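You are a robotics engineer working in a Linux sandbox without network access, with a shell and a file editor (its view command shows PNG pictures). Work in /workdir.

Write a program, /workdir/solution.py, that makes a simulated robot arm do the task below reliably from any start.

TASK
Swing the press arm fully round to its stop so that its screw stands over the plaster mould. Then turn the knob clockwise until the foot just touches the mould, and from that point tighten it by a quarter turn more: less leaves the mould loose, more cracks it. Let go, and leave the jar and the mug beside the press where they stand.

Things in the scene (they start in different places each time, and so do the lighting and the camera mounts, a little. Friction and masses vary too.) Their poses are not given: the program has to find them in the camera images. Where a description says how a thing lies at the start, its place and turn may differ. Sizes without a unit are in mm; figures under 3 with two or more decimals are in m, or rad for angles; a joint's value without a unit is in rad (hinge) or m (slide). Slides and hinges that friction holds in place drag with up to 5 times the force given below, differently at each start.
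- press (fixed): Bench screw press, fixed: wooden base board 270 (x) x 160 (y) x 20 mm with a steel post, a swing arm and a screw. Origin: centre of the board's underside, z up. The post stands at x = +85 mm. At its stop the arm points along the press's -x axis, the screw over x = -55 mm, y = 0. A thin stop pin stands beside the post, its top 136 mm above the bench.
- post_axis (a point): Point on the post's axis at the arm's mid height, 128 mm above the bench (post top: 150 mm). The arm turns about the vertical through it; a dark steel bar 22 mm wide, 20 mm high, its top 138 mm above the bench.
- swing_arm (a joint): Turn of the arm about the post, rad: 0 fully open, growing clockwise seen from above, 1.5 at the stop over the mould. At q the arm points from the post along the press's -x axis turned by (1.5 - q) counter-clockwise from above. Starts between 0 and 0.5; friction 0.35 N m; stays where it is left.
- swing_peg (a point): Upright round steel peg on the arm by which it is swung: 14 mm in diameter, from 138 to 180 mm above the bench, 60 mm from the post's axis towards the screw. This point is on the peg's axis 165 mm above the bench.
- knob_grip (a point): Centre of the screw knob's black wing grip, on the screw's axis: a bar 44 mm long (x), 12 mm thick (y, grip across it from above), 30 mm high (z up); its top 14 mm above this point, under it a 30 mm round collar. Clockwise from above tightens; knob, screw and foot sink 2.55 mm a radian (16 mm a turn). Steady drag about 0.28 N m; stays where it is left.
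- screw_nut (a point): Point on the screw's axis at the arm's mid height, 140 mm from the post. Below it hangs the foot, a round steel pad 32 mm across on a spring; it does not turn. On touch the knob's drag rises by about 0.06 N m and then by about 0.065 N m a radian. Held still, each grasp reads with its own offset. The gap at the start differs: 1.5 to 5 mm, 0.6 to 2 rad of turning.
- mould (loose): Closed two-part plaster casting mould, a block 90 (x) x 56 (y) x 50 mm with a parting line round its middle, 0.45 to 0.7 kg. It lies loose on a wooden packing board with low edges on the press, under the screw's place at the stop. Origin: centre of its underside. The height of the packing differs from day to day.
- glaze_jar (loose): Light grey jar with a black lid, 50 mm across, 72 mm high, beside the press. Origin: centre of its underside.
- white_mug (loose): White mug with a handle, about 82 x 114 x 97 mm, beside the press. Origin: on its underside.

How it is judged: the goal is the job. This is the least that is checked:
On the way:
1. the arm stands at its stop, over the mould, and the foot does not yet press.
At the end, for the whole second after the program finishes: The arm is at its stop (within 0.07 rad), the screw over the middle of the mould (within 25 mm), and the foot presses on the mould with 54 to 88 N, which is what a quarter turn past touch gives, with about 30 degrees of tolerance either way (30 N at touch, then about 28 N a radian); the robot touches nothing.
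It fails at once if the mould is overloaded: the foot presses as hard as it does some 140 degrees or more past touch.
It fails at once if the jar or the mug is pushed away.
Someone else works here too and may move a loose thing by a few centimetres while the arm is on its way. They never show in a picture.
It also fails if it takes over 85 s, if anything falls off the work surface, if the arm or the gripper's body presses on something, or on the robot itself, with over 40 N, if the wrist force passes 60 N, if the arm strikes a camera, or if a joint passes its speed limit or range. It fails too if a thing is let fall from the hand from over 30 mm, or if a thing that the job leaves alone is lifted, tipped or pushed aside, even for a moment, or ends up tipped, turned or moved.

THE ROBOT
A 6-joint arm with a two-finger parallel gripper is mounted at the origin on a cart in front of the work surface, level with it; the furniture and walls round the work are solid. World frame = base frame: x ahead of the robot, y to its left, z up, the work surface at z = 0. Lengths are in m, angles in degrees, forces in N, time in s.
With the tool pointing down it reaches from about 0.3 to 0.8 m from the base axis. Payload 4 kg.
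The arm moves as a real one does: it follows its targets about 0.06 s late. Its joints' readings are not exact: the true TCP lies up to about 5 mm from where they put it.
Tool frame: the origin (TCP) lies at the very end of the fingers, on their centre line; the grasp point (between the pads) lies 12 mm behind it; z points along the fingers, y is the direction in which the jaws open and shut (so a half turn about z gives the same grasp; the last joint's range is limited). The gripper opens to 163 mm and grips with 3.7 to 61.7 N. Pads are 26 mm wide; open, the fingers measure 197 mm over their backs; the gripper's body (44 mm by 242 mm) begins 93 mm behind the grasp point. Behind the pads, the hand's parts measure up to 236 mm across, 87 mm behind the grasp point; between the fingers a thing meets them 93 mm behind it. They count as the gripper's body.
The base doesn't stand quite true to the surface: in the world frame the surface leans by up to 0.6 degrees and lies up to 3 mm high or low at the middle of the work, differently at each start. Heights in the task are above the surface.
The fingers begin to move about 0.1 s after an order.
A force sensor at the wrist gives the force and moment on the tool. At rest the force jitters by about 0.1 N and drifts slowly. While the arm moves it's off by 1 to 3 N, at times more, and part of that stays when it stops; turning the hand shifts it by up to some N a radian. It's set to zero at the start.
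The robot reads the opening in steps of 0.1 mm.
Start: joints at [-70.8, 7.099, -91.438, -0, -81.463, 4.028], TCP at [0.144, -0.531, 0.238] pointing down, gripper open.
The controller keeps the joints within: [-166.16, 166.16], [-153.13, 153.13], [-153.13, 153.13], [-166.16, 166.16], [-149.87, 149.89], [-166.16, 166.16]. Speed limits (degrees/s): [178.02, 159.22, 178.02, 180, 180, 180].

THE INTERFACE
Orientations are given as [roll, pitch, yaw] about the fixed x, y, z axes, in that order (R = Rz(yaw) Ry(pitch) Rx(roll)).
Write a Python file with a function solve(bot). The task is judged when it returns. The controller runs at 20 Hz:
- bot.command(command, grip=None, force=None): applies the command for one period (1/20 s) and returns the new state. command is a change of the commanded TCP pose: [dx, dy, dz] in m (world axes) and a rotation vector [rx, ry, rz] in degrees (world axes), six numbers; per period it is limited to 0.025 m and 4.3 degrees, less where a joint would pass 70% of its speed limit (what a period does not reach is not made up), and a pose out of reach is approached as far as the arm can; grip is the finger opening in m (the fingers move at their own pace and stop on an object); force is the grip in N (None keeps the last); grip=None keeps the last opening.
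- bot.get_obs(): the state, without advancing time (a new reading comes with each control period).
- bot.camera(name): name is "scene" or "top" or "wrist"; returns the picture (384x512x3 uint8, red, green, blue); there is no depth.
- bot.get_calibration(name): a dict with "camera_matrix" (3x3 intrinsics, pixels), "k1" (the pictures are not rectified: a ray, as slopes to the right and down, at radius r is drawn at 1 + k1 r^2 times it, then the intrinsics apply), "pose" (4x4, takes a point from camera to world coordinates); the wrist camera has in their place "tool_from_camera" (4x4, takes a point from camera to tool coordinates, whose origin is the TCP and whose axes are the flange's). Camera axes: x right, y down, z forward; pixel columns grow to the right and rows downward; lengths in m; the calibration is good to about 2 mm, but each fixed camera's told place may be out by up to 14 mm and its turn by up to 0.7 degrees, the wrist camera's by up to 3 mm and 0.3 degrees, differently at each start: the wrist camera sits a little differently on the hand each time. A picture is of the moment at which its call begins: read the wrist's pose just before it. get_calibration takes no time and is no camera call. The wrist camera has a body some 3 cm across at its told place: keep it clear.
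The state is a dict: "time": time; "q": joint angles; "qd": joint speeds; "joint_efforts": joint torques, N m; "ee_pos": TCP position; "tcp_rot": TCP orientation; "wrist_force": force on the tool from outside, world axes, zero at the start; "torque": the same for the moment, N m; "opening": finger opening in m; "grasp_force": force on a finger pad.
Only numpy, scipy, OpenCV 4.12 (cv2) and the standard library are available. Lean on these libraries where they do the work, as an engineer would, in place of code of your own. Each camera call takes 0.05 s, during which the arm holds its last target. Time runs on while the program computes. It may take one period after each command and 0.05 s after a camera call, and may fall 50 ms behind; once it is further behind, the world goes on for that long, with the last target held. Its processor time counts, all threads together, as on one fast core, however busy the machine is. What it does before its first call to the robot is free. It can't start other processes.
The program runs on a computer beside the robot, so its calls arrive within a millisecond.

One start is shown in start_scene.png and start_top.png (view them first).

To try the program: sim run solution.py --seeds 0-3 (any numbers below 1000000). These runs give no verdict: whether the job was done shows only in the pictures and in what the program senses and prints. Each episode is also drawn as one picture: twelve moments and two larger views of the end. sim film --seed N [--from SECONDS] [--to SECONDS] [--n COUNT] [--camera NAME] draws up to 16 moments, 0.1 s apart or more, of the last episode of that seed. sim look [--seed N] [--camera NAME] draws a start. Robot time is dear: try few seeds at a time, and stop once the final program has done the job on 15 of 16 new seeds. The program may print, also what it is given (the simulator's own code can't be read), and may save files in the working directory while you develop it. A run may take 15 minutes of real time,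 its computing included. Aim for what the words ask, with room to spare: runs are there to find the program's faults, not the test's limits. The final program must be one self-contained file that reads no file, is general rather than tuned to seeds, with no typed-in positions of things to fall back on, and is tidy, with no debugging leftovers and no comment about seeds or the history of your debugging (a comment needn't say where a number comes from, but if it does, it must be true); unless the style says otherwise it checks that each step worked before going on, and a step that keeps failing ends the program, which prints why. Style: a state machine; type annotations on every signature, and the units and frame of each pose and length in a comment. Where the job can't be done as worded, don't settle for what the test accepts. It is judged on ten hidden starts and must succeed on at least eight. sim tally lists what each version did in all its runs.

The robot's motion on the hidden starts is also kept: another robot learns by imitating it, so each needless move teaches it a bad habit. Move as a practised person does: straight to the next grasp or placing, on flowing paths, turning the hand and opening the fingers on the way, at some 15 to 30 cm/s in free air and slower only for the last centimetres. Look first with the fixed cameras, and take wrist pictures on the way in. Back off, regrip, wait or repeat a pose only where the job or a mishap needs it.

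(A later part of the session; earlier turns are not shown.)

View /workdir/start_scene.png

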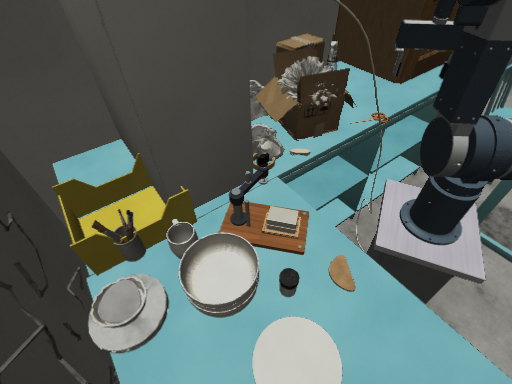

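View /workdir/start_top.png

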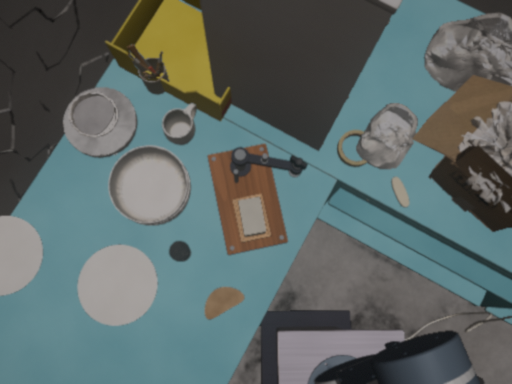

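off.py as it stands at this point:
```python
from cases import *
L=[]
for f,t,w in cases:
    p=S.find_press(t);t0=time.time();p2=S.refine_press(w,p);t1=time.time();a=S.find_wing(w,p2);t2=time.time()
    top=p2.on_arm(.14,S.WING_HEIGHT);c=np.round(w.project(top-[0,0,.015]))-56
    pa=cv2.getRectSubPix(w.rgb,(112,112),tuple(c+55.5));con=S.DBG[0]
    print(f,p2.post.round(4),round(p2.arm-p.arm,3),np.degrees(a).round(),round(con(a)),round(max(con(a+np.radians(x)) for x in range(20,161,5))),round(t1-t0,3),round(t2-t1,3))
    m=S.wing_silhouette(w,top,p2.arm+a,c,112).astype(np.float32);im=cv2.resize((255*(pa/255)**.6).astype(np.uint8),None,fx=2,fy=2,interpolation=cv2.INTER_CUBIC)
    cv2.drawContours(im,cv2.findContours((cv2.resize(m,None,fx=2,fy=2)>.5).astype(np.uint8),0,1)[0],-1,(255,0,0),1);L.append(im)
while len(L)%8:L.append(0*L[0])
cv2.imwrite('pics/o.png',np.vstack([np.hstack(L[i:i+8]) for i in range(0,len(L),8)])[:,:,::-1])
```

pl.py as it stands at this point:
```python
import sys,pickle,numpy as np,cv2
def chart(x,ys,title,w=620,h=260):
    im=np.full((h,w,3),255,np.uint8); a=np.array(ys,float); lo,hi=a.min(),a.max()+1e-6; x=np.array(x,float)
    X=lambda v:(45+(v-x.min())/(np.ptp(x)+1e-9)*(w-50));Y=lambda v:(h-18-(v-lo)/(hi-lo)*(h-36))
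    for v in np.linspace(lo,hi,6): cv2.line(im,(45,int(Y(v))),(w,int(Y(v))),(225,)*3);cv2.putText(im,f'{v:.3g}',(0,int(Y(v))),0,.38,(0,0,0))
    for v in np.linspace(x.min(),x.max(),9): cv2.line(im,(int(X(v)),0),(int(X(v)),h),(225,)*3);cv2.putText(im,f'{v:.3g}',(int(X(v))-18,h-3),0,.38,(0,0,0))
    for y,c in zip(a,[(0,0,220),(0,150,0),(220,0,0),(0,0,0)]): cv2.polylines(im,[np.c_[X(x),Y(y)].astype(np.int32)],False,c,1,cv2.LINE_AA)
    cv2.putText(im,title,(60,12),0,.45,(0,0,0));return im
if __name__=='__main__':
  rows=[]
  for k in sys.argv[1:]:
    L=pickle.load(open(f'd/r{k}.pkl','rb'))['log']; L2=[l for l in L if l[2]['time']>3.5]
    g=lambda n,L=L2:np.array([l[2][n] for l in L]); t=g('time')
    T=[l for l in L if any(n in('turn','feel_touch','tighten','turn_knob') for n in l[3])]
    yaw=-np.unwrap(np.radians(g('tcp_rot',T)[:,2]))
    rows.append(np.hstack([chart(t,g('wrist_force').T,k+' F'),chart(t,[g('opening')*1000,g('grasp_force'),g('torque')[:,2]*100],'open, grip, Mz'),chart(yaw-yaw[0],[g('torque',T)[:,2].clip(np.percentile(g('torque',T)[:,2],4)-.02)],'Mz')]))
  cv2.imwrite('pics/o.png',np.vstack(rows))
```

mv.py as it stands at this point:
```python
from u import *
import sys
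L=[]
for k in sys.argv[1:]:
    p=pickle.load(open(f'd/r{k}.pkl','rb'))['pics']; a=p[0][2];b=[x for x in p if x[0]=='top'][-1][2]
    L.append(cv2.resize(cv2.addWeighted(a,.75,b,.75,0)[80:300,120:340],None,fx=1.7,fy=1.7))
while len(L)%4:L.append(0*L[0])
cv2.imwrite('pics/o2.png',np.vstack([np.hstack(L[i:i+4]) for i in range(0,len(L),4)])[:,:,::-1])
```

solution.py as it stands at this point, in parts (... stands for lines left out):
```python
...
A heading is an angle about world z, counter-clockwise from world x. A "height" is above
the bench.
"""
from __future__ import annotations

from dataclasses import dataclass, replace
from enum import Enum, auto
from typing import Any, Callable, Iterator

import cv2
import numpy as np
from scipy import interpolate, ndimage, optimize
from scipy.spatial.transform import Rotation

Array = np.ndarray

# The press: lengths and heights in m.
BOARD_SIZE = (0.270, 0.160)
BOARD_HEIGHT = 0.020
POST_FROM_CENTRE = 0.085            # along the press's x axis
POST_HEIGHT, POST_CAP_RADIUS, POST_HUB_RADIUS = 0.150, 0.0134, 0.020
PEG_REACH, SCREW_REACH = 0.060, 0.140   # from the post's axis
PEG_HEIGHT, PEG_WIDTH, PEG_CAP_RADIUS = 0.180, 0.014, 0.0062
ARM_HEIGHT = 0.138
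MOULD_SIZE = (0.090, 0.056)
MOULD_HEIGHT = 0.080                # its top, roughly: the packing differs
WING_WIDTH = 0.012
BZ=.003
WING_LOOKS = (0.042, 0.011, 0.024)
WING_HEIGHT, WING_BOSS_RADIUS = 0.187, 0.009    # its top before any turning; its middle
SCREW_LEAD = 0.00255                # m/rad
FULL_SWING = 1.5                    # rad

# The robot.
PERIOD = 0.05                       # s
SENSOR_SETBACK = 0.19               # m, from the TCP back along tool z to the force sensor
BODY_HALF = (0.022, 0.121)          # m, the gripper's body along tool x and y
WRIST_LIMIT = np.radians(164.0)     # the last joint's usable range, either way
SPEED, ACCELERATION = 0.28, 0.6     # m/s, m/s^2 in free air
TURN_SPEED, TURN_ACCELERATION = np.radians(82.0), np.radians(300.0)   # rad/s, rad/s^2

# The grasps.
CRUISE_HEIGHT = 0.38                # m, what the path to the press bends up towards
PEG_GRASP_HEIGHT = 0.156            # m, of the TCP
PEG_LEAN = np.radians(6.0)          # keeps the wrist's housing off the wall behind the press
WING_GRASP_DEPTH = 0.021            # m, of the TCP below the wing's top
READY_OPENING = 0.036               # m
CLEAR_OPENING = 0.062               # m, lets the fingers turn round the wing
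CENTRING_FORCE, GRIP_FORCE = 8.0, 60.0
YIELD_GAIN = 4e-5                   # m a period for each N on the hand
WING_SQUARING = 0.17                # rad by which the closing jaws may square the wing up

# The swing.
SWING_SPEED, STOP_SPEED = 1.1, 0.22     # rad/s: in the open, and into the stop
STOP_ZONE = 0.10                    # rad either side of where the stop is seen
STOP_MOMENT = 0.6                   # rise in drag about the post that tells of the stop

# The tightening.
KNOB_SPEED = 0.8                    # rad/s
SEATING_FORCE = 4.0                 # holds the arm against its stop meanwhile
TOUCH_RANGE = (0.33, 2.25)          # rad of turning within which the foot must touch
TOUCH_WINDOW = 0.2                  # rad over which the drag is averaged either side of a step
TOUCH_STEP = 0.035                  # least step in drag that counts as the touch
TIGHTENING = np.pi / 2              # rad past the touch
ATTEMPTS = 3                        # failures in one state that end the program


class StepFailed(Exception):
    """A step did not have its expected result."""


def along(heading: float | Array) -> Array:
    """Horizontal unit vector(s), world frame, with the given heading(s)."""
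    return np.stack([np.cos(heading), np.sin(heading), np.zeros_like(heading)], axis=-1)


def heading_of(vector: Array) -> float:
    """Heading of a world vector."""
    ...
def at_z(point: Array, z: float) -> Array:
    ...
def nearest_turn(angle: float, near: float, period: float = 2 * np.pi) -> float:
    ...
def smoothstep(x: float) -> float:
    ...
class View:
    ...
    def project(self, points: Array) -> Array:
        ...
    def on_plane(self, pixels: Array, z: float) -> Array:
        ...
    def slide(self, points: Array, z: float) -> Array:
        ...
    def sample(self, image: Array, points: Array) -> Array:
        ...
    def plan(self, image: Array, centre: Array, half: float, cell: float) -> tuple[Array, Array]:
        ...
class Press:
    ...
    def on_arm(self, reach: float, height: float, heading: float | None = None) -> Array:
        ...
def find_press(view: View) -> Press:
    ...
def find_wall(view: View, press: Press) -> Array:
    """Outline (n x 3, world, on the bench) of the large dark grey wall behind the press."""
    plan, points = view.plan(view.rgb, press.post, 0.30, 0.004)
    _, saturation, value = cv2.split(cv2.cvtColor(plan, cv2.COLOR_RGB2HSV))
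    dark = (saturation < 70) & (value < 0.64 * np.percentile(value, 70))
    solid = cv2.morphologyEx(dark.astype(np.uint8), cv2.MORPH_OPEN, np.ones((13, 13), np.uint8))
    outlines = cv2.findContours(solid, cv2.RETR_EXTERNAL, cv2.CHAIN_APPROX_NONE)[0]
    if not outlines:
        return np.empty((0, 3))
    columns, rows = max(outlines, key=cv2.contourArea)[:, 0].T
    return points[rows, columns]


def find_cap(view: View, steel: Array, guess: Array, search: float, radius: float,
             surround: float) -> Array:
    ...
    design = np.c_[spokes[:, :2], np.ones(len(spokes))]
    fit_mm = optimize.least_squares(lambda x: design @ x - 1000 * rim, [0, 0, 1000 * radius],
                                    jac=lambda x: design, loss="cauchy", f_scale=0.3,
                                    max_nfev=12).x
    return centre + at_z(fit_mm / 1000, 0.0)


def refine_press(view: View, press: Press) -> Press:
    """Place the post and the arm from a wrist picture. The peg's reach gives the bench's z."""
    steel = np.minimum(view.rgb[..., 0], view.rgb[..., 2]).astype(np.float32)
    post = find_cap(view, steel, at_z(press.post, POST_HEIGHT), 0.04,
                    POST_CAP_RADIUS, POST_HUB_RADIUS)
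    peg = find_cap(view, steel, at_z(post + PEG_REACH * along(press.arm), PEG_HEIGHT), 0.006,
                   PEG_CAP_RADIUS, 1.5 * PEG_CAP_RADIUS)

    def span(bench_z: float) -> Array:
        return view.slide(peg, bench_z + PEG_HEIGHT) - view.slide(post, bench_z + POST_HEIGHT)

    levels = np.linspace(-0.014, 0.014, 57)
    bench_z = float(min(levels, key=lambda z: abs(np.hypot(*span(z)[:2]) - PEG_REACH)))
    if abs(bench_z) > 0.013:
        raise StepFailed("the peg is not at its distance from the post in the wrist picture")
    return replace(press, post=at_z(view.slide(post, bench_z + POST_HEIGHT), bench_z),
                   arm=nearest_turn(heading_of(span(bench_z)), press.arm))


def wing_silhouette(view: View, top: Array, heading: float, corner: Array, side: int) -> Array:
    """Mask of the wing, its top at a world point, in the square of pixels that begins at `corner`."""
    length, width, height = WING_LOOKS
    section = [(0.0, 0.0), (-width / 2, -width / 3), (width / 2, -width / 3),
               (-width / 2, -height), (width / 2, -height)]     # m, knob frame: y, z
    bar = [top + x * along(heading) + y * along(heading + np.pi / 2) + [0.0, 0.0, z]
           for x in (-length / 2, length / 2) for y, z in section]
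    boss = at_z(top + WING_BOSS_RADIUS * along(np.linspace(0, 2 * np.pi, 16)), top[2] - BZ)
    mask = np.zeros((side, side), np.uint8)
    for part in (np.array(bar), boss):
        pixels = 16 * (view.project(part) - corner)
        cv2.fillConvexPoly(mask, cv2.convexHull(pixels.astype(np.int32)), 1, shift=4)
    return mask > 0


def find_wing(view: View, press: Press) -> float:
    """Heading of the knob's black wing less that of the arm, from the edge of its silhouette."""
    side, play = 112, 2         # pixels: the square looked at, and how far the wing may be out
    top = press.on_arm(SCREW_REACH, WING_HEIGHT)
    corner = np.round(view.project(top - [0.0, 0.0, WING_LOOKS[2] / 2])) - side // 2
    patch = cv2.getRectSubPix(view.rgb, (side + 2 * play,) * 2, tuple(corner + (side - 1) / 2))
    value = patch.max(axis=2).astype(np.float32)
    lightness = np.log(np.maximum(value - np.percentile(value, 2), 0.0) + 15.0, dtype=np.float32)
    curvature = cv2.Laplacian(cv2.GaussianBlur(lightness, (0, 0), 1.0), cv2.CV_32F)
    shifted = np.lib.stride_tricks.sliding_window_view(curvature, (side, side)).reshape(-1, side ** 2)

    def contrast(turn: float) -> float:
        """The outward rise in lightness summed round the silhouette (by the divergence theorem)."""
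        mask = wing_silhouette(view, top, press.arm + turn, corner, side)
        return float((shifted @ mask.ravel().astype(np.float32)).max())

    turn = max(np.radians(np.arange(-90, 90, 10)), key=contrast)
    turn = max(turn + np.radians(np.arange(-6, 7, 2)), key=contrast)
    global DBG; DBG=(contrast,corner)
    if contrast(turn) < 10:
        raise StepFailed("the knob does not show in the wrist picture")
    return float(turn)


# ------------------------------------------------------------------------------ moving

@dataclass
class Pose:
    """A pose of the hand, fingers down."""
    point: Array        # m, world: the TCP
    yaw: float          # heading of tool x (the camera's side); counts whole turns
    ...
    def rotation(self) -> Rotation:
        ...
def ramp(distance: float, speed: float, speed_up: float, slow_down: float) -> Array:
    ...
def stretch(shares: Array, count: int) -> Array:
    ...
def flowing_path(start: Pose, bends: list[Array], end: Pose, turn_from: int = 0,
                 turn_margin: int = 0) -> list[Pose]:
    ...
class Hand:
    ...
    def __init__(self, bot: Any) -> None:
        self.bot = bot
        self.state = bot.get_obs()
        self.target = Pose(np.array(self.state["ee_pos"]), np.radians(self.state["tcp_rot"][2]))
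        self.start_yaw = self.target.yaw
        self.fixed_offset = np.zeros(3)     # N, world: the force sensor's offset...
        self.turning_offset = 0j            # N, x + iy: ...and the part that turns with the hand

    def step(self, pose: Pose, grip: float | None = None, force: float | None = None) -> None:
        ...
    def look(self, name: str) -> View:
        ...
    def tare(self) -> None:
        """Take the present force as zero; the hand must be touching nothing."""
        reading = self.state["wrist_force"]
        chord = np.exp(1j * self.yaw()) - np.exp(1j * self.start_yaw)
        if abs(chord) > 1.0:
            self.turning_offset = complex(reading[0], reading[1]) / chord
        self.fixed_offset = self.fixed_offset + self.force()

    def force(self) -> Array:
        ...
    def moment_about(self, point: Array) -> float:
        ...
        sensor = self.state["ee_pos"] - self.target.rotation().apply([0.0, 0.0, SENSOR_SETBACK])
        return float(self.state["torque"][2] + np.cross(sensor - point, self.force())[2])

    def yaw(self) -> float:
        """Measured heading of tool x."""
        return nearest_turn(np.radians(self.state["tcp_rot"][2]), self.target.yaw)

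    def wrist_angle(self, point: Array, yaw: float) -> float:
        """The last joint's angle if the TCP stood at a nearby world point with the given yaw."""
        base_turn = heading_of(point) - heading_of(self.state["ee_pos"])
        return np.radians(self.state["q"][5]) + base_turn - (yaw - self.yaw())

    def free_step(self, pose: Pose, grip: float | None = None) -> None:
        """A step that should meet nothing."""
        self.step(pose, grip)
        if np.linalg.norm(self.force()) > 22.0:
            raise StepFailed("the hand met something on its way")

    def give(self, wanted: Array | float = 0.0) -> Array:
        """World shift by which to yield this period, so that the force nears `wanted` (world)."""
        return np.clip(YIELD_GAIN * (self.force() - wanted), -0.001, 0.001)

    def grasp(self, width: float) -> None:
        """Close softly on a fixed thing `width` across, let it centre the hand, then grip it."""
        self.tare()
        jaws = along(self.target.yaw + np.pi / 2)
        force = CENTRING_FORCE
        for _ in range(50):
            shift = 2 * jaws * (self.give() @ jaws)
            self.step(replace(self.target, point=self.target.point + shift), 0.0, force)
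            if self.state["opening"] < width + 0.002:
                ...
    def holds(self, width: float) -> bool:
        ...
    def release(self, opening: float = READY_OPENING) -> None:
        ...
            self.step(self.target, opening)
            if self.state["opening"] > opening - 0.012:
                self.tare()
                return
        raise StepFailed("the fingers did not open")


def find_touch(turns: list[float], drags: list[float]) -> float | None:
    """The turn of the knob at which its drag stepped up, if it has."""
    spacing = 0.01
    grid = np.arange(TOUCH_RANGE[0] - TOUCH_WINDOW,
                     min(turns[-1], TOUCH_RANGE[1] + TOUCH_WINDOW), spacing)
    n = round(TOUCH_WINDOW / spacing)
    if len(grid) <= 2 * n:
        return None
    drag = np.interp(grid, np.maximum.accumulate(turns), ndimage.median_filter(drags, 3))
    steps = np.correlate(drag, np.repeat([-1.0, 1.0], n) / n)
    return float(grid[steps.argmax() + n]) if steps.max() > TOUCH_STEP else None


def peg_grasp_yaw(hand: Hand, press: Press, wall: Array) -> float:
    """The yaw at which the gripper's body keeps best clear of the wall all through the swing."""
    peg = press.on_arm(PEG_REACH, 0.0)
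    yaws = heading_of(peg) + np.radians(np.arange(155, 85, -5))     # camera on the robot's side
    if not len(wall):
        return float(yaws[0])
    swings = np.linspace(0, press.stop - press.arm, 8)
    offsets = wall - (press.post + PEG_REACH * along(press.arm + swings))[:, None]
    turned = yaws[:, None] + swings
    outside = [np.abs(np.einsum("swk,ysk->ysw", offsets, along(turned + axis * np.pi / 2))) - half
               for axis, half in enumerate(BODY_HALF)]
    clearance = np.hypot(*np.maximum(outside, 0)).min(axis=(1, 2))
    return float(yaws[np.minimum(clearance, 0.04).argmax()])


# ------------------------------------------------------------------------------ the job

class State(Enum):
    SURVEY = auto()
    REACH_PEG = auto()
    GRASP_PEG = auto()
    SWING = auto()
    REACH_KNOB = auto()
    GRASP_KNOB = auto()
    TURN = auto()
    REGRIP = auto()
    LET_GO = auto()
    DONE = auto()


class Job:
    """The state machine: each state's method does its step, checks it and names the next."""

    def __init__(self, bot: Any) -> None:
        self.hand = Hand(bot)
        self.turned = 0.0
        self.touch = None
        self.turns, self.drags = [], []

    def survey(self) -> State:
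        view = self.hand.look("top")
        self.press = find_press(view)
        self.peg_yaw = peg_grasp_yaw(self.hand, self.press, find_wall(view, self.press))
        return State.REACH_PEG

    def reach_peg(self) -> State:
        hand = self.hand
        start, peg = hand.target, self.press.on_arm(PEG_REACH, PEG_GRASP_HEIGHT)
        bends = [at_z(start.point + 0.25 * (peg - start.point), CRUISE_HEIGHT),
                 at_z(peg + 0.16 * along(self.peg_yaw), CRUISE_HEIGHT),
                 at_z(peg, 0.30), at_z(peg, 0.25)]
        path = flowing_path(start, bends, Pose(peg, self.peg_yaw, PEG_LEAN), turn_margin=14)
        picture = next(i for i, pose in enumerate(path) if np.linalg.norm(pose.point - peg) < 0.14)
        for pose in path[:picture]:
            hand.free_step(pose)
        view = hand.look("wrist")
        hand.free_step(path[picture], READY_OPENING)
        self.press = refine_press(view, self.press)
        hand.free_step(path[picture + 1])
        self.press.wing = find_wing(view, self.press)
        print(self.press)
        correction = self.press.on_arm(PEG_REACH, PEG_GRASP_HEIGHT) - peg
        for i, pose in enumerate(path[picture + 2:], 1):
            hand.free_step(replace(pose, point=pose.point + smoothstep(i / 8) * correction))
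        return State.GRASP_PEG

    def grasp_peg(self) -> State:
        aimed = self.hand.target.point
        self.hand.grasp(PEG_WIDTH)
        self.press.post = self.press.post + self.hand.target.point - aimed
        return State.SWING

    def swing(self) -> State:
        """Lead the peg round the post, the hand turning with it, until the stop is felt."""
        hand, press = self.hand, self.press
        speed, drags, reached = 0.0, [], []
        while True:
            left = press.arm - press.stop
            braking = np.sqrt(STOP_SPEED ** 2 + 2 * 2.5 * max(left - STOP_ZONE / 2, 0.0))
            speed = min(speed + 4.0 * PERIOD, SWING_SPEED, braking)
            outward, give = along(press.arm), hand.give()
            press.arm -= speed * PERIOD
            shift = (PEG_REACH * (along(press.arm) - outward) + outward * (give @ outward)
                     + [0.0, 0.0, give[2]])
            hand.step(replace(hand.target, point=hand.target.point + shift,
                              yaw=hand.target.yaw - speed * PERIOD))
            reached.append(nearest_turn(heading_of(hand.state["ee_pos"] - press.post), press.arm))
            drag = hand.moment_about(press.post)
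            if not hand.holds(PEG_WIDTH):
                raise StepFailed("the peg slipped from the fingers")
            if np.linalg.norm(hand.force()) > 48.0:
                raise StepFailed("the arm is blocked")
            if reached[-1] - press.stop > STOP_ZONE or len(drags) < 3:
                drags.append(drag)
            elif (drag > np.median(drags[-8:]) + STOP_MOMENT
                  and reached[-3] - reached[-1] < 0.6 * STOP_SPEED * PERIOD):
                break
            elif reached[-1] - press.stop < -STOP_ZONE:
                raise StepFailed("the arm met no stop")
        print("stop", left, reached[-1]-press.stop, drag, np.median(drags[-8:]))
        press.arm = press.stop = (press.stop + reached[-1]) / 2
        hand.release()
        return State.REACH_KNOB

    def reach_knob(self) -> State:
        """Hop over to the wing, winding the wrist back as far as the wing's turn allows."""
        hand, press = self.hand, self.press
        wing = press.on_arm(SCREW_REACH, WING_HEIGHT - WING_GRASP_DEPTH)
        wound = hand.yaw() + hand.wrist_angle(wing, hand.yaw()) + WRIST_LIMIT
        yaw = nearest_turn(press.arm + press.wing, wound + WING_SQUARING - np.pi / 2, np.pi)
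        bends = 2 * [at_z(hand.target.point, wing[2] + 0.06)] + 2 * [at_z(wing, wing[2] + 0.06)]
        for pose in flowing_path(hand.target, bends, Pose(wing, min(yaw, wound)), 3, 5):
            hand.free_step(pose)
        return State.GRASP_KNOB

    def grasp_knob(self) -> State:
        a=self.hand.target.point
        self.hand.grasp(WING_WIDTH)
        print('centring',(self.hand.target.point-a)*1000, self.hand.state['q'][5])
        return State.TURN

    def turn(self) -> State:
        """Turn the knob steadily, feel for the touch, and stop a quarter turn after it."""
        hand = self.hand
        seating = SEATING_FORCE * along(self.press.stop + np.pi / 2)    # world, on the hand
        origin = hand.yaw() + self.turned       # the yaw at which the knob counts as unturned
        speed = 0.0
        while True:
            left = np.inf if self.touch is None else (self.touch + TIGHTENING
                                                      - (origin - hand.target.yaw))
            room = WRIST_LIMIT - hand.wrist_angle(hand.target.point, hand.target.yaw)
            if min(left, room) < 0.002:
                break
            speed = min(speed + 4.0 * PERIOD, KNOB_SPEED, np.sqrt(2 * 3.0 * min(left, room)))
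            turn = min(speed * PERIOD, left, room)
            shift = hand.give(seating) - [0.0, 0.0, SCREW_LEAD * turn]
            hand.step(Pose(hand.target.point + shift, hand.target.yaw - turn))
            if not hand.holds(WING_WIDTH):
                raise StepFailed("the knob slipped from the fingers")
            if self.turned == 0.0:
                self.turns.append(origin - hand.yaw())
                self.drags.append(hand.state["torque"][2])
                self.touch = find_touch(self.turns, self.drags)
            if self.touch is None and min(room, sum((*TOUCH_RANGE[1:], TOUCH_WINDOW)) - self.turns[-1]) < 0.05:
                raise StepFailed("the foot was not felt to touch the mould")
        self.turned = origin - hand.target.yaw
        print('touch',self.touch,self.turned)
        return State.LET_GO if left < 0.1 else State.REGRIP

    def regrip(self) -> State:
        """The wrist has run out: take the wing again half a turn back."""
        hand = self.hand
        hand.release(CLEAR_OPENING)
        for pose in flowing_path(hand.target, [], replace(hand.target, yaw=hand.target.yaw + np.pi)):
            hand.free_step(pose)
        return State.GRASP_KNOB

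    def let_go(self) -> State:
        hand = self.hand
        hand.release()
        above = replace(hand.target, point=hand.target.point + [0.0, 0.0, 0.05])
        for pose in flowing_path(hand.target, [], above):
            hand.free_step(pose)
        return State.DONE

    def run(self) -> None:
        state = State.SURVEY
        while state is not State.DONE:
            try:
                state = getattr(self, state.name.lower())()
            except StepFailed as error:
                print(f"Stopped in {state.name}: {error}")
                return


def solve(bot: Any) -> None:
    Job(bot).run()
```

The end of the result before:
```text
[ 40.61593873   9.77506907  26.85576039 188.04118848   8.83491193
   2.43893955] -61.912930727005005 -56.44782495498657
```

```bash
cd /workdir; sed -i 's/^WING_LOOKS = .*/WING_LOOKS = (0.041, 0.010, 0.026)/; s/= 0.187, 0.009/= 0.188, 0.009/' solution.py; OMP_NUM_THREADS=1 python3 off.py
```

View /workdir/pics/o.png

```text
d/w269350.pkl [ 0.5698  0.268  -0.0025] -0.004 -24.0 46 23 0.025 0.028
d/w269350.pkl [ 0.5706  0.2676 -0.0025] -0.004 -22.0 58 28 0.022 0.027
d/w269350.pkl [ 0.5712  0.2669 -0.003 ] -0.005 -22.0 73 32 0.025 0.024
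d/w271919.pkl [ 0.535   0.1948 -0.0025] -0.003 -20.0 62 33 0.011 0.012
d/w271919.pkl [ 0.5354  0.1943 -0.002 ] -0.002 -20.0 64 32 0.014 0.012
d/w271919.pkl [ 0.5365  0.1942 -0.004 ] -0.002 -20.0 74 28 0.011 0.013
d/w288979.pkl [ 0.5238  0.1987 -0.001 ] 0.003 -2.0 54 21 0.012 0.012
d/w288979.pkl [0.5245 0.1986 0.    ] -0.001 -2.0 62 26 0.01 0.012
d/w288979.pkl [0.525  0.1982 0.    ] 0.0 -2.0 70 28 0.011 0.012
d/w290308.pkl [ 0.5794  0.2204 -0.005 ] 0.007 -28.0 56 25 0.012 0.013
d/w290308.pkl [ 0.5807  0.2194 -0.0045] 0.006 -26.0 59 30 0.012 0.012
d/w290308.pkl [ 0.5813  0.2189 -0.005 ] 0.005 -26.0 67 36 0.013 0.012
d/r258307.pkl [ 0.5494  0.2693 -0.003 ] 0.012 -12.0 63 35 0.011 0.012
d/r269350.pkl [ 0.5701  0.268  -0.002 ] -0.001 -24.0 55 26 0.011 0.012
d/r271919.pkl [ 0.5353  0.1942 -0.003 ] -0.003 -20.0 62 32 0.01 0.016
d/r290398.pkl [ 0.5861  0.2188 -0.003 ] 0.016 -28.0 50 26 0.023 0.025
```

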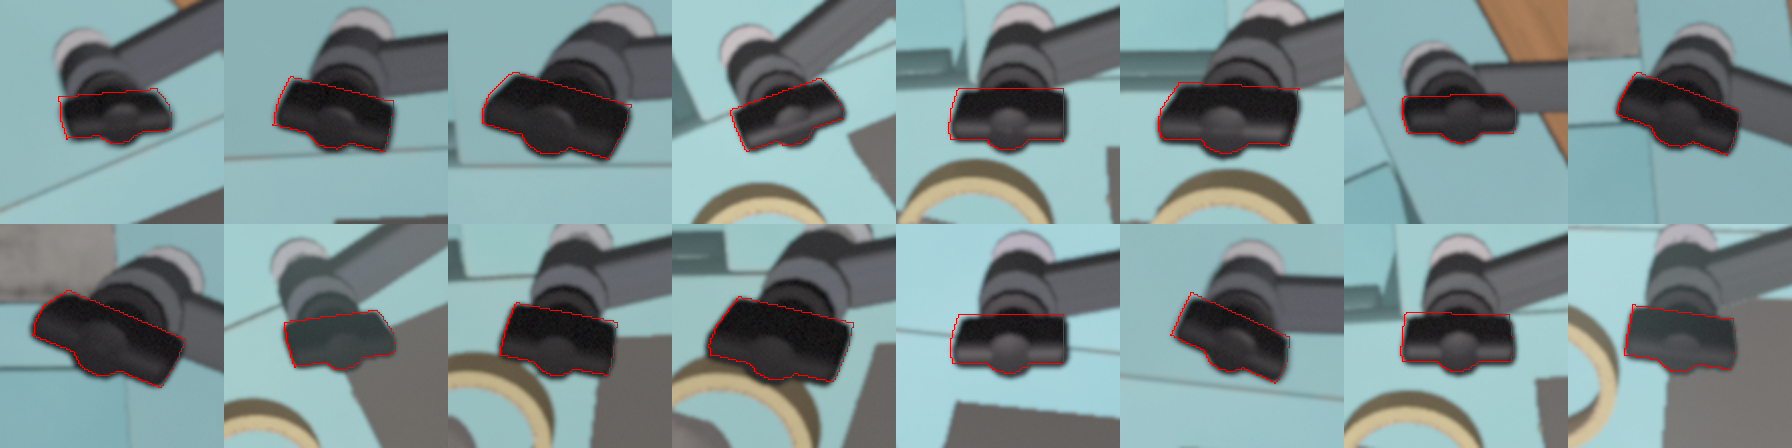

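```bash
cd /workdir; cat > ed4.py <<'E'
s=open('solution.py').read()
def rep(a,b,new):
    global s
    i=s.index(a); j=s.index(b,i) if b else len(s); s=s[:i]+new+s[j:]
def sub(a,b):
    global s
    assert a in s,a; s=s.replace(a,b)
sub("Any, Callable, Iterator","Any")
rep('# The press:','\n\nclass StepFailed','''# The press: lengths and heights in m.
BOARD_SIZE = (0.270, 0.160)         # along the press's x and y
BOARD_HEIGHT = 0.020
POST_FROM_CENTRE = 0.085            # along the press's x
POST_HEIGHT, POST_CAP_RADIUS, POST_HUB_RADIUS = 0.150, 0.0134, 0.020
PEG_REACH, SCREW_REACH = 0.060, 0.140   # from the post's axis
PEG_HEIGHT, PEG_WIDTH, PEG_CAP_RADIUS = 0.180, 0.014, 0.0062
ARM_HEIGHT = 0.138
MOULD_SIZE = (0.090, 0.056)         # along the press's x and y
MOULD_HEIGHT = 0.080                # its top, roughly: the packing differs
WING_HEIGHT, WING_WIDTH = 0.188, 0.012  # the wing's top before any turning; its thickness
WING_LOOKS = (0.041, 0.010, 0.026)  # length, thickness and height of its dark silhouette
WING_BOSS_RADIUS = 0.009            # the round boss in the middle of its top
SCREW_LEAD = 0.00255                # m/rad
FULL_SWING = 1.5                    # rad

# The robot.
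PERIOD = 0.05                       # s
SENSOR_SETBACK = 0.19               # m, from the TCP back along tool z to the force sensor
BODY_HALF = (0.022, 0.121)          # m, half the gripper's body along tool x and y
WRIST_LIMIT = np.radians(164.0)     # the last joint's usable range, either way
SPEED, ACCELERATION = 0.28, 0.6     # m/s, m/s^2 in free air
TURN_SPEED, TURN_ACCELERATION = np.radians(82.0), np.radians(300.0)   # rad/s, rad/s^2
BUMP_FORCE, JAM_FORCE = 22.0, 48.0  # most that the hand may feel when free, and when holding
YIELD_GAIN = np.array([4e-5, 4e-5, 1.5e-5])     # m a period for each N along world x, y, z

# The grasps.
CRUISE_HEIGHT = 0.38                # m, what the path to the press bends up towards
CLEAR_HEIGHT = 0.23                 # m, at which the TCP passes over the whole press
PICTURE_DISTANCE = 0.155            # m, from the TCP to the peg at the wrist picture
PEG_GRASP_HEIGHT = 0.156            # m, of the TCP
PEG_LEAN = np.radians(6.0)          # keeps the wrist's housing off the wall behind the press
WING_GRASP_DEPTH = 0.020            # m, of the TCP below the wing's top
WING_SQUARING = 0.17                # rad by which the closing jaws may turn the wing into line
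FULL_OPENING = 0.163                # m, leaves the wrist camera's view free
READY_OPENING = 0.036               # m, for coming down over the peg or the wing
CLEAR_OPENING = 0.062               # m, fits beside the knob, and lets the fingers turn round it
CENTRING_FORCE, GRIP_FORCE = 8.0, 60.0

# The swing.
SWING_SPEED, STOP_SPEED = 1.1, 0.22     # rad/s: in the open, and into the stop
STOP_ZONE = 0.10                    # rad either side of where the stop is seen
STOP_MOMENT = 0.6                   # rise in drag about the post that tells of the stop
STOP_TOLERANCE = 0.07               # rad

# The tightening.
KNOB_SPEED = 0.8                    # rad/s
PRESS_ACCELERATION = 3.0            # rad/s^2, for the arm and the knob alike
SEATING_FORCE = 4.0                 # holds the arm against its stop meanwhile
TOUCH_RANGE = (0.33, 2.25)          # rad of turning within which the foot must touch
TOUCH_WINDOW = 0.2                  # rad over which the drag is averaged either side of a step
TOUCH_STEP = 0.04                   # least step in drag that counts as the touch
TIGHTENING = np.pi / 2              # rad past the touch

ATTEMPTS = 3                        # failures that end the program
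''')
sub("top[2] - BZ","top[2] - 0.003")
sub("    global DBG; DBG=(contrast,corner)\n","")
sub("contrast(turn) < 10","contrast(turn) < 25")
sub('''def refine_press(view: View, press: Press) -> Press:
    """Place the post and the arm from a wrist picture. The peg's reach gives the bench's z."""''','''def refine_press(view: View, press: Press, peg_search: float) -> Press:
    """Place the post and the arm from a wrist picture; the peg's known reach gives the bench's z.

    The peg is looked for within `peg_search` of its expected place beside the post.
    """''')
sub('''PEG_HEIGHT), 0.006,
                   PEG_CAP''','''PEG_HEIGHT),
                   peg_search, PEG_CAP''')
sub('''    def span(bench_z: float) -> Array:
''','''    def span(bench_z: float) -> Array:
        """World vector from the post's cap to the peg's, if the bench lay at that z."""
''')
sub('''    shifted = np.lib.stride_tricks.sliding_window_view(curvature, (side, side)).reshape(-1, side ** 2)''','''    shifted = sliding_window_view(curvature, (side, side)).reshape(-1, side * side)''')
sub("import numpy as np\n","import numpy as np\nfrom numpy.lib.stride_tricks import sliding_window_view\n")
sub('# ------------------------------------------------------------------------------ moving','''def check_mould(view: View, press: Press) -> None:
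    """Check that the mould, rather than bare wood, lies under the screw's place at the stop."""
    x, y = np.meshgrid(*(np.linspace(-0.4, 0.4, 9) * size for size in MOULD_SIZE))
    points = (press.on_arm(SCREW_REACH, MOULD_HEIGHT, press.stop)
              + np.outer(x, along(press.stop)) + np.outer(y, along(press.stop + np.pi / 2)))
    pixels = view.project(points)
    seen = points[((pixels >= 0) & (pixels < view.rgb.shape[1::-1])).all(axis=1)]
    wood = view.sample(view.rgb[..., 0], seen) > 1.45 * view.sample(view.rgb[..., 2], seen)
    if len(seen) > len(points) / 4 and wood.mean() > 0.45:
        raise StepFailed("the mould does not lie under the screw's place")


# ------------------------------------------------------------------------------ moving''')
sub('''        self.start_yaw = self.target.yaw
''','''        self.start_yaw = self.target.yaw
        # m: how far the arm's plane passes beside the base's axis
        self.side_offset = float(self.target.point
                                 @ along(np.radians(self.state["q"][0]) - np.pi / 2))
''')
rep('    def wrist_angle','    def give(','''    def wrist_angle(self, point: Array, yaw: float) -> float:
        """The last joint's angle with the TCP at a world point, upright, at the given yaw."""
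        return heading_of(point) + np.arcsin(self.side_offset / np.hypot(*point[:2])) - yaw

    def free_step(self, pose: Pose, grip: float | None = None) -> None:
        """A step that should meet nothing."""
        self.step(pose, grip)
        if np.linalg.norm(self.force()) > BUMP_FORCE:
            raise StepFailed("the hand met something on its way")

    def holding_step(self, pose: Pose, width: float) -> None:
        """A step that leads a part of the press, `width` across, between the fingers."""
        self.step(pose)
        if not self.holds(width):
            raise StepFailed("the grip was lost")
        if np.linalg.norm(self.force()) > JAM_FORCE:
            raise StepFailed("the press is jammed")

''')
sub('''        self.fixed_offset = self.fixed_offset + self.force()''','''        self.fixed_offset += self.force()''')
sub('''    """The yaw at which the gripper's body keeps best clear of the wall all through the swing."""''','''    """The yaw at which the gripper's body keeps clear of the wall all through the swing.

    `wall` is its outline from the post, world axes. Of the yaws with room to spare, the most
    counter-clockwise is taken, as the wrist has next to wind that way for the knob.
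    """''')
sub("def peg_grasp_yaw(hand: Hand, press","def peg_grasp_yaw(press")
sub("wall - (press.post + PEG_REACH * along(press.arm + swings))[:, None]","wall - PEG_REACH * along(press.arm + swings)[:, None]")
sub('''"""Outline (n x 3, world, on the bench) of the large dark grey wall behind the press."""''','''"""Outline on the bench of the dark grey wall near the press: n x 3, from the post, world axes."""''')
sub("return points[rows, columns]","return points[rows, columns] - press.post")
i=s.index('def find_touch');j=s.index('def peg_grasp_yaw');s=s[:i]+s[j:]
rep('# ------------------------------------------------------------------------------ the job',None,'''# ------------------------------------------------------------------------------ the job

def find_touch(turns: list[float], drags: list[float]) -> float | None:
    """The turn of the knob at which its drag stepped up and stayed up, if it has."""
    spacing = 0.01      # rad
    grid = np.arange(TOUCH_RANGE[0] - TOUCH_WINDOW,
                     min(turns[-1], TOUCH_RANGE[1] + TOUCH_WINDOW), spacing)
    n = round(TOUCH_WINDOW / spacing)
    if len(grid) <= 2 * n:
        return None
    drag = np.interp(grid, np.maximum.accumulate(turns), ndimage.median_filter(drags, 3))
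    means = sliding_window_view(drag, n).mean(axis=1)
    steps = np.minimum(means[n:], means[-1]) - means[:-n]
    return float(grid[steps.argmax() + n]) if steps.max() > TOUCH_STEP else None


def next_speed(speed: float, top: float, left: float, final: float = 0.0) -> float:
    """The next period's rad/s: up to `top`, and down to `final` with `left` rad to go."""
    return min(speed + PRESS_ACCELERATION * PERIOD, top,
               np.sqrt(final ** 2 + 2 * PRESS_ACCELERATION * max(left, 0.0)))


class State(Enum):
    SURVEY = auto()
    REACH_PEG = auto()
    GRASP_PEG = auto()
    SWING = auto()
    REACH_KNOB = auto()
    GRASP_KNOB = auto()
    TURN = auto()
    REGRIP = auto()
    LET_GO = auto()
    DONE = auto()


class Job:
    """The state machine: each state's method does its step, checks it and names the next."""

    press: Press
    wall: Array     # m, n x 3: its outline from the post, world axes

    def __init__(self, bot: Any) -> None:
        self.hand = Hand(bot)
        self.failures = 0
        self.turned = 0.0                   # rad, clockwise, of the knob in earlier grasps
        self.touch: float | None = None     # rad of that turning at which the foot touched

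    def survey(self) -> State:
        """Find the press and the wall behind it with the top camera."""
        view = self.hand.look("top")
        self.press = find_press(view)
        self.wall = find_wall(view, self.press)
        return State.REACH_PEG

    def reach_peg(self) -> State:
        """One sweep to the peg, corrected by a wrist picture taken on the way in."""
        hand = self.hand
        start, yaw = hand.target, peg_grasp_yaw(self.press, self.wall)
        peg = self.press.on_arm(PEG_REACH, PEG_GRASP_HEIGHT)
        bends = [at_z(start.point + 0.25 * (peg - start.point), CRUISE_HEIGHT),
                 at_z(peg + 0.16 * along(yaw), CRUISE_HEIGHT),
                 peg + [0.0, 0.0, 0.145], peg + [0.0, 0.0, 0.095]]
        path = flowing_path(start, bends, Pose(peg, yaw, PEG_LEAN), turn_margin=14)
        picture = max(i for i, pose in enumerate(path)
                      if np.linalg.norm(pose.point - peg) > PICTURE_DISTANCE) + 1
        for i, pose in enumerate(path[:picture]):
            hand.free_step(pose, FULL_OPENING if i < picture - 2 else READY_OPENING)

        # The picture is worked through between steps, so that the arm keeps moving.
        view = hand.look("wrist")
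        hand.free_step(path[picture])
        self.press = refine_press(view, self.press, 0.02 if self.failures else 0.006)
        hand.free_step(path[picture + 1])
        self.press.wing = find_wing(view, self.press)
        check_mould(view, self.press)

        correction = self.press.on_arm(PEG_REACH, PEG_GRASP_HEIGHT) - peg
        for i, pose in enumerate(path[picture + 2:], 1):
            hand.free_step(replace(pose, point=pose.point + smoothstep(i / 8) * correction))
            if hand.state["ee_pos"][2] < WING_HEIGHT and hand.state["opening"] > 0.08:
                raise StepFailed("the fingers are too wide open to pass beside the knob")
        return State.GRASP_PEG

    def grasp_peg(self) -> State:
        """Grip the peg; the shift that centred the hand corrects the post's place too."""
        aimed = self.hand.target.point
        self.hand.grasp(PEG_WIDTH)
        self.press.post = self.press.post + self.hand.target.point - aimed
        return State.SWING

    def swing(self) -> State:
        """Lead the peg round the post, the hand turning with it, until the stop is felt."""
        hand, press = self.hand, self.press
        speed, drags, reached = 0.0, [], []
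        while True:
            speed = next_speed(speed, SWING_SPEED, press.arm - press.stop - STOP_ZONE / 2,
                               STOP_SPEED)
            outward, give = along(press.arm), hand.give()
            press.arm -= speed * PERIOD
            shift = (PEG_REACH * (along(press.arm) - outward) + outward * (give @ outward)
                     + [0.0, 0.0, give[2]])
            hand.holding_step(Pose(hand.target.point + shift, hand.target.yaw - speed * PERIOD,
                                   PEG_LEAN), PEG_WIDTH)
            reached.append(nearest_turn(heading_of(hand.state["ee_pos"] - press.post), press.arm))
            drag = hand.moment_about(press.post)
            if reached[-1] - press.stop > STOP_ZONE or len(drags) < 3:
                drags.append(drag)
            elif (drag > np.median(drags[-8:]) + STOP_MOMENT
                  and reached[-3] - reached[-1] < 0.6 * STOP_SPEED * PERIOD):
                break       # the drag has risen and the hand has stalled
            elif press.arm - press.stop < -3 * STOP_ZONE:
                raise StepFailed("the arm met no stop")
        press.arm = press.stop = (press.stop + reached[-1]) / 2     # as seen and as felt
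        hand.release()
        return State.REACH_KNOB

    def reach_knob(self) -> State:
        """Hop over to the wing, winding the wrist back as far as the wing's turn allows."""
        hand, press = self.hand, self.press
        wing = press.on_arm(SCREW_REACH, WING_HEIGHT - WING_GRASP_DEPTH)
        wound = hand.wrist_angle(wing, 0.0) + WRIST_LIMIT   # the yaw at the wrist's limit
        yaw = nearest_turn(press.arm + press.wing, wound + WING_SQUARING - np.pi / 2, np.pi)
        bends = 2 * [at_z(hand.target.point, CLEAR_HEIGHT)] + 2 * [at_z(wing, CLEAR_HEIGHT)]
        for pose in flowing_path(hand.target, bends, Pose(wing, min(yaw, wound)),
                                 turn_from=3, turn_margin=5):
            hand.free_step(pose)
        return State.GRASP_KNOB

    def grasp_knob(self) -> State:
        """Grip the wing across its thickness."""
        self.hand.grasp(WING_WIDTH)
        return State.TURN

    def turn(self) -> State:
        """Turn the knob steadily, feel for the touch, and stop a quarter turn after it."""
        hand, press = self.hand, self.press
        seating = SEATING_FORCE * along(press.stop + np.pi / 2)     # world, on the hand
        origin = hand.target.yaw + self.turned      # the yaw at which the knob counts as unturned
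        feeling = self.touch is None
        speed, turns, drags = 0.0, [], []
        while True:
            self.turned = origin - hand.target.yaw
            goal = TOUCH_RANGE[1] + TOUCH_WINDOW if self.touch is None else self.touch + TIGHTENING
            room = WRIST_LIMIT - hand.wrist_angle(hand.target.point, hand.target.yaw)
            left = min(goal - self.turned, room)
            if left < 0.005:
                break
            speed = next_speed(speed, KNOB_SPEED, left)
            turn = min(speed * PERIOD, left)
            shift = hand.give(seating) - [0.0, 0.0, SCREW_LEAD * turn]
            hand.holding_step(Pose(hand.target.point + shift, hand.target.yaw - turn), WING_WIDTH)
            if feeling:
                turns.append(origin - hand.yaw())
                drags.append(hand.state["torque"][2])
                self.touch = find_touch(turns, drags)
        if self.touch is None:
            raise StepFailed("the foot was not felt to touch the mould")
        arm = nearest_turn(heading_of(hand.state["ee_pos"] - press.post), press.stop)
        if arm - press.stop > STOP_TOLERANCE:
            raise StepFailed("the arm has come off its stop")
        return State.LET_GO if goal - self.turned < 0.05 else State.REGRIP

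    def regrip(self) -> State:
        """The wrist has run out: take the wing again half a turn back."""
        hand = self.hand
        hand.release(CLEAR_OPENING)
        back = replace(hand.target, yaw=hand.target.yaw + np.pi)
        for pose in flowing_path(hand.target, [], back):
            hand.free_step(pose)
        return State.GRASP_KNOB

    def let_go(self) -> State:
        """Open the fingers and lift them off the knob."""
        self.withdraw()
        print(f"Done: the foot touched after {np.degrees(self.touch):.0f} degrees and the knob "
              f"was turned {np.degrees(self.turned - self.touch):.0f} degrees more.")
        return State.DONE

    def withdraw(self) -> None:
        """Let go of whatever is held and rise clear of the press."""
        hand = self.hand
        hand.release(float(np.clip(hand.state["opening"] + 0.016, READY_OPENING, FULL_OPENING)))
        if hand.target.point[2] < CLEAR_HEIGHT:
            above = replace(hand.target, point=at_z(hand.target.point, CLEAR_HEIGHT))
            for pose in flowing_path(hand.target, [], above):
                hand.step(pose)

    def recover(self, state: State, error: StepFailed) -> State:
        """Go in afresh after a failure, unless it keeps failing or the knob has been turned."""
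        self.failures += 1
        giving_up = self.failures >= ATTEMPTS or self.turned > 0.0
        print(f"{'Stopped' if giving_up else 'Trying again'}: in {state.name}, {error}.")
        if state is State.SURVEY:
            return State.DONE if giving_up else State.SURVEY
        self.withdraw()
        return State.DONE if giving_up else State.REACH_PEG

    def run(self) -> None:
        """Go from state to state until the job is done or given up."""
        steps = {State.SURVEY: self.survey, State.REACH_PEG: self.reach_peg,
                 State.GRASP_PEG: self.grasp_peg, State.SWING: self.swing,
                 State.REACH_KNOB: self.reach_knob, State.GRASP_KNOB: self.grasp_knob,
                 State.TURN: self.turn, State.REGRIP: self.regrip, State.LET_GO: self.let_go}
        state = State.SURVEY
        while state is not State.DONE:
            try:
                state = steps[state]()
            except StepFailed as error:
                state = self.recover(state, error)


def solve(bot: Any) -> None:
    """Do the job."""
    try:
        Job(bot).run()
    except StepFailed as error:
        print(f"Stopped while recovering: {error}.")
''')
open('solution.py','w').write(s)
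E
python3 ed4.py; cat solution.py wrap.txt > dbg.py; sim run dbg.py --seeds 4-9 | tee out.txt; K=$(grep -oP 'log \K\d+' out.txt); python3 pl.py $K; python3 mv.py $K
```

View /workdir/pics/o.png

```text
seed 4: ran (14.37 s, 0.17 s of it while the program computed)
  peaks (forces smoothed over 0.04 s; joint_speed as a share of its limit): {'wrist_N': 22.26, 'joint_speed': 0.48}
  printed:
    Done: the foot touched after 53 degrees and the knob was turned 90 degrees more.
    log 290398
seed 5: ran (15.15 s, 0.1 s of it while the program computed)
  peaks (forces smoothed over 0.04 s; joint_speed as a share of its limit): {'wrist_N': 26.91, 'joint_speed': 0.48}
  printed:
    Done: the foot touched after 72 degrees and the knob was turned 90 degrees more.
    log 258307
seed 6: ran (15.2 s)
  peaks (forces smoothed over 0.04 s; joint_speed as a share of its limit): {'wrist_N': 27.09, 'joint_speed': 0.48}
  printed:
    Done: the foot touched after 80 degrees and the knob was turned 90 degrees more.
    log 272680
seed 7: ran (15.32 s, 0.07 s of it while the program computed)
  peaks (forces smoothed over 0.04 s; joint_speed as a share of its limit): {'wrist_N': 15.82, 'joint_speed': 0.44}
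  printed:
    Done: the foot touched after 101 degrees and the knob was turned 90 degrees more.
    log 270719
seed 8: ran (16.0 s)
  peaks (forces smoothed over 0.04 s; joint_speed as a share of its limit): {'wrist_N': 19.62, 'joint_speed': 0.47}
  printed:
    Done: the foot touched after 92 degrees and the knob was turned 90 degrees more.
    log 263112
seed 9: ran (14.45 s)
  peaks (forces smoothed over 0.04 s; joint_speed as a share of its limit): {'wrist_N': 28.72, 'joint_speed': 0.47}
  printed:
    Done: the foot touched after 49 degrees and the knob was turned 90 degrees more.
    log 269629
seed 4 drawn, picture: /workdir/pics/film_30_4.png
seed 5 drawn, picture: /workdir/pics/film_30_5.png
seed 6 drawn, picture: /workdir/pics/film_30_6.png
seed 7 drawn, picture: /workdir/pics/film_30_7.png
seed 8 drawn, picture: /workdir/pics/film_30_8.png
seed 9 drawn, picture: /workdir/pics/film_30_9.png
6 run
```

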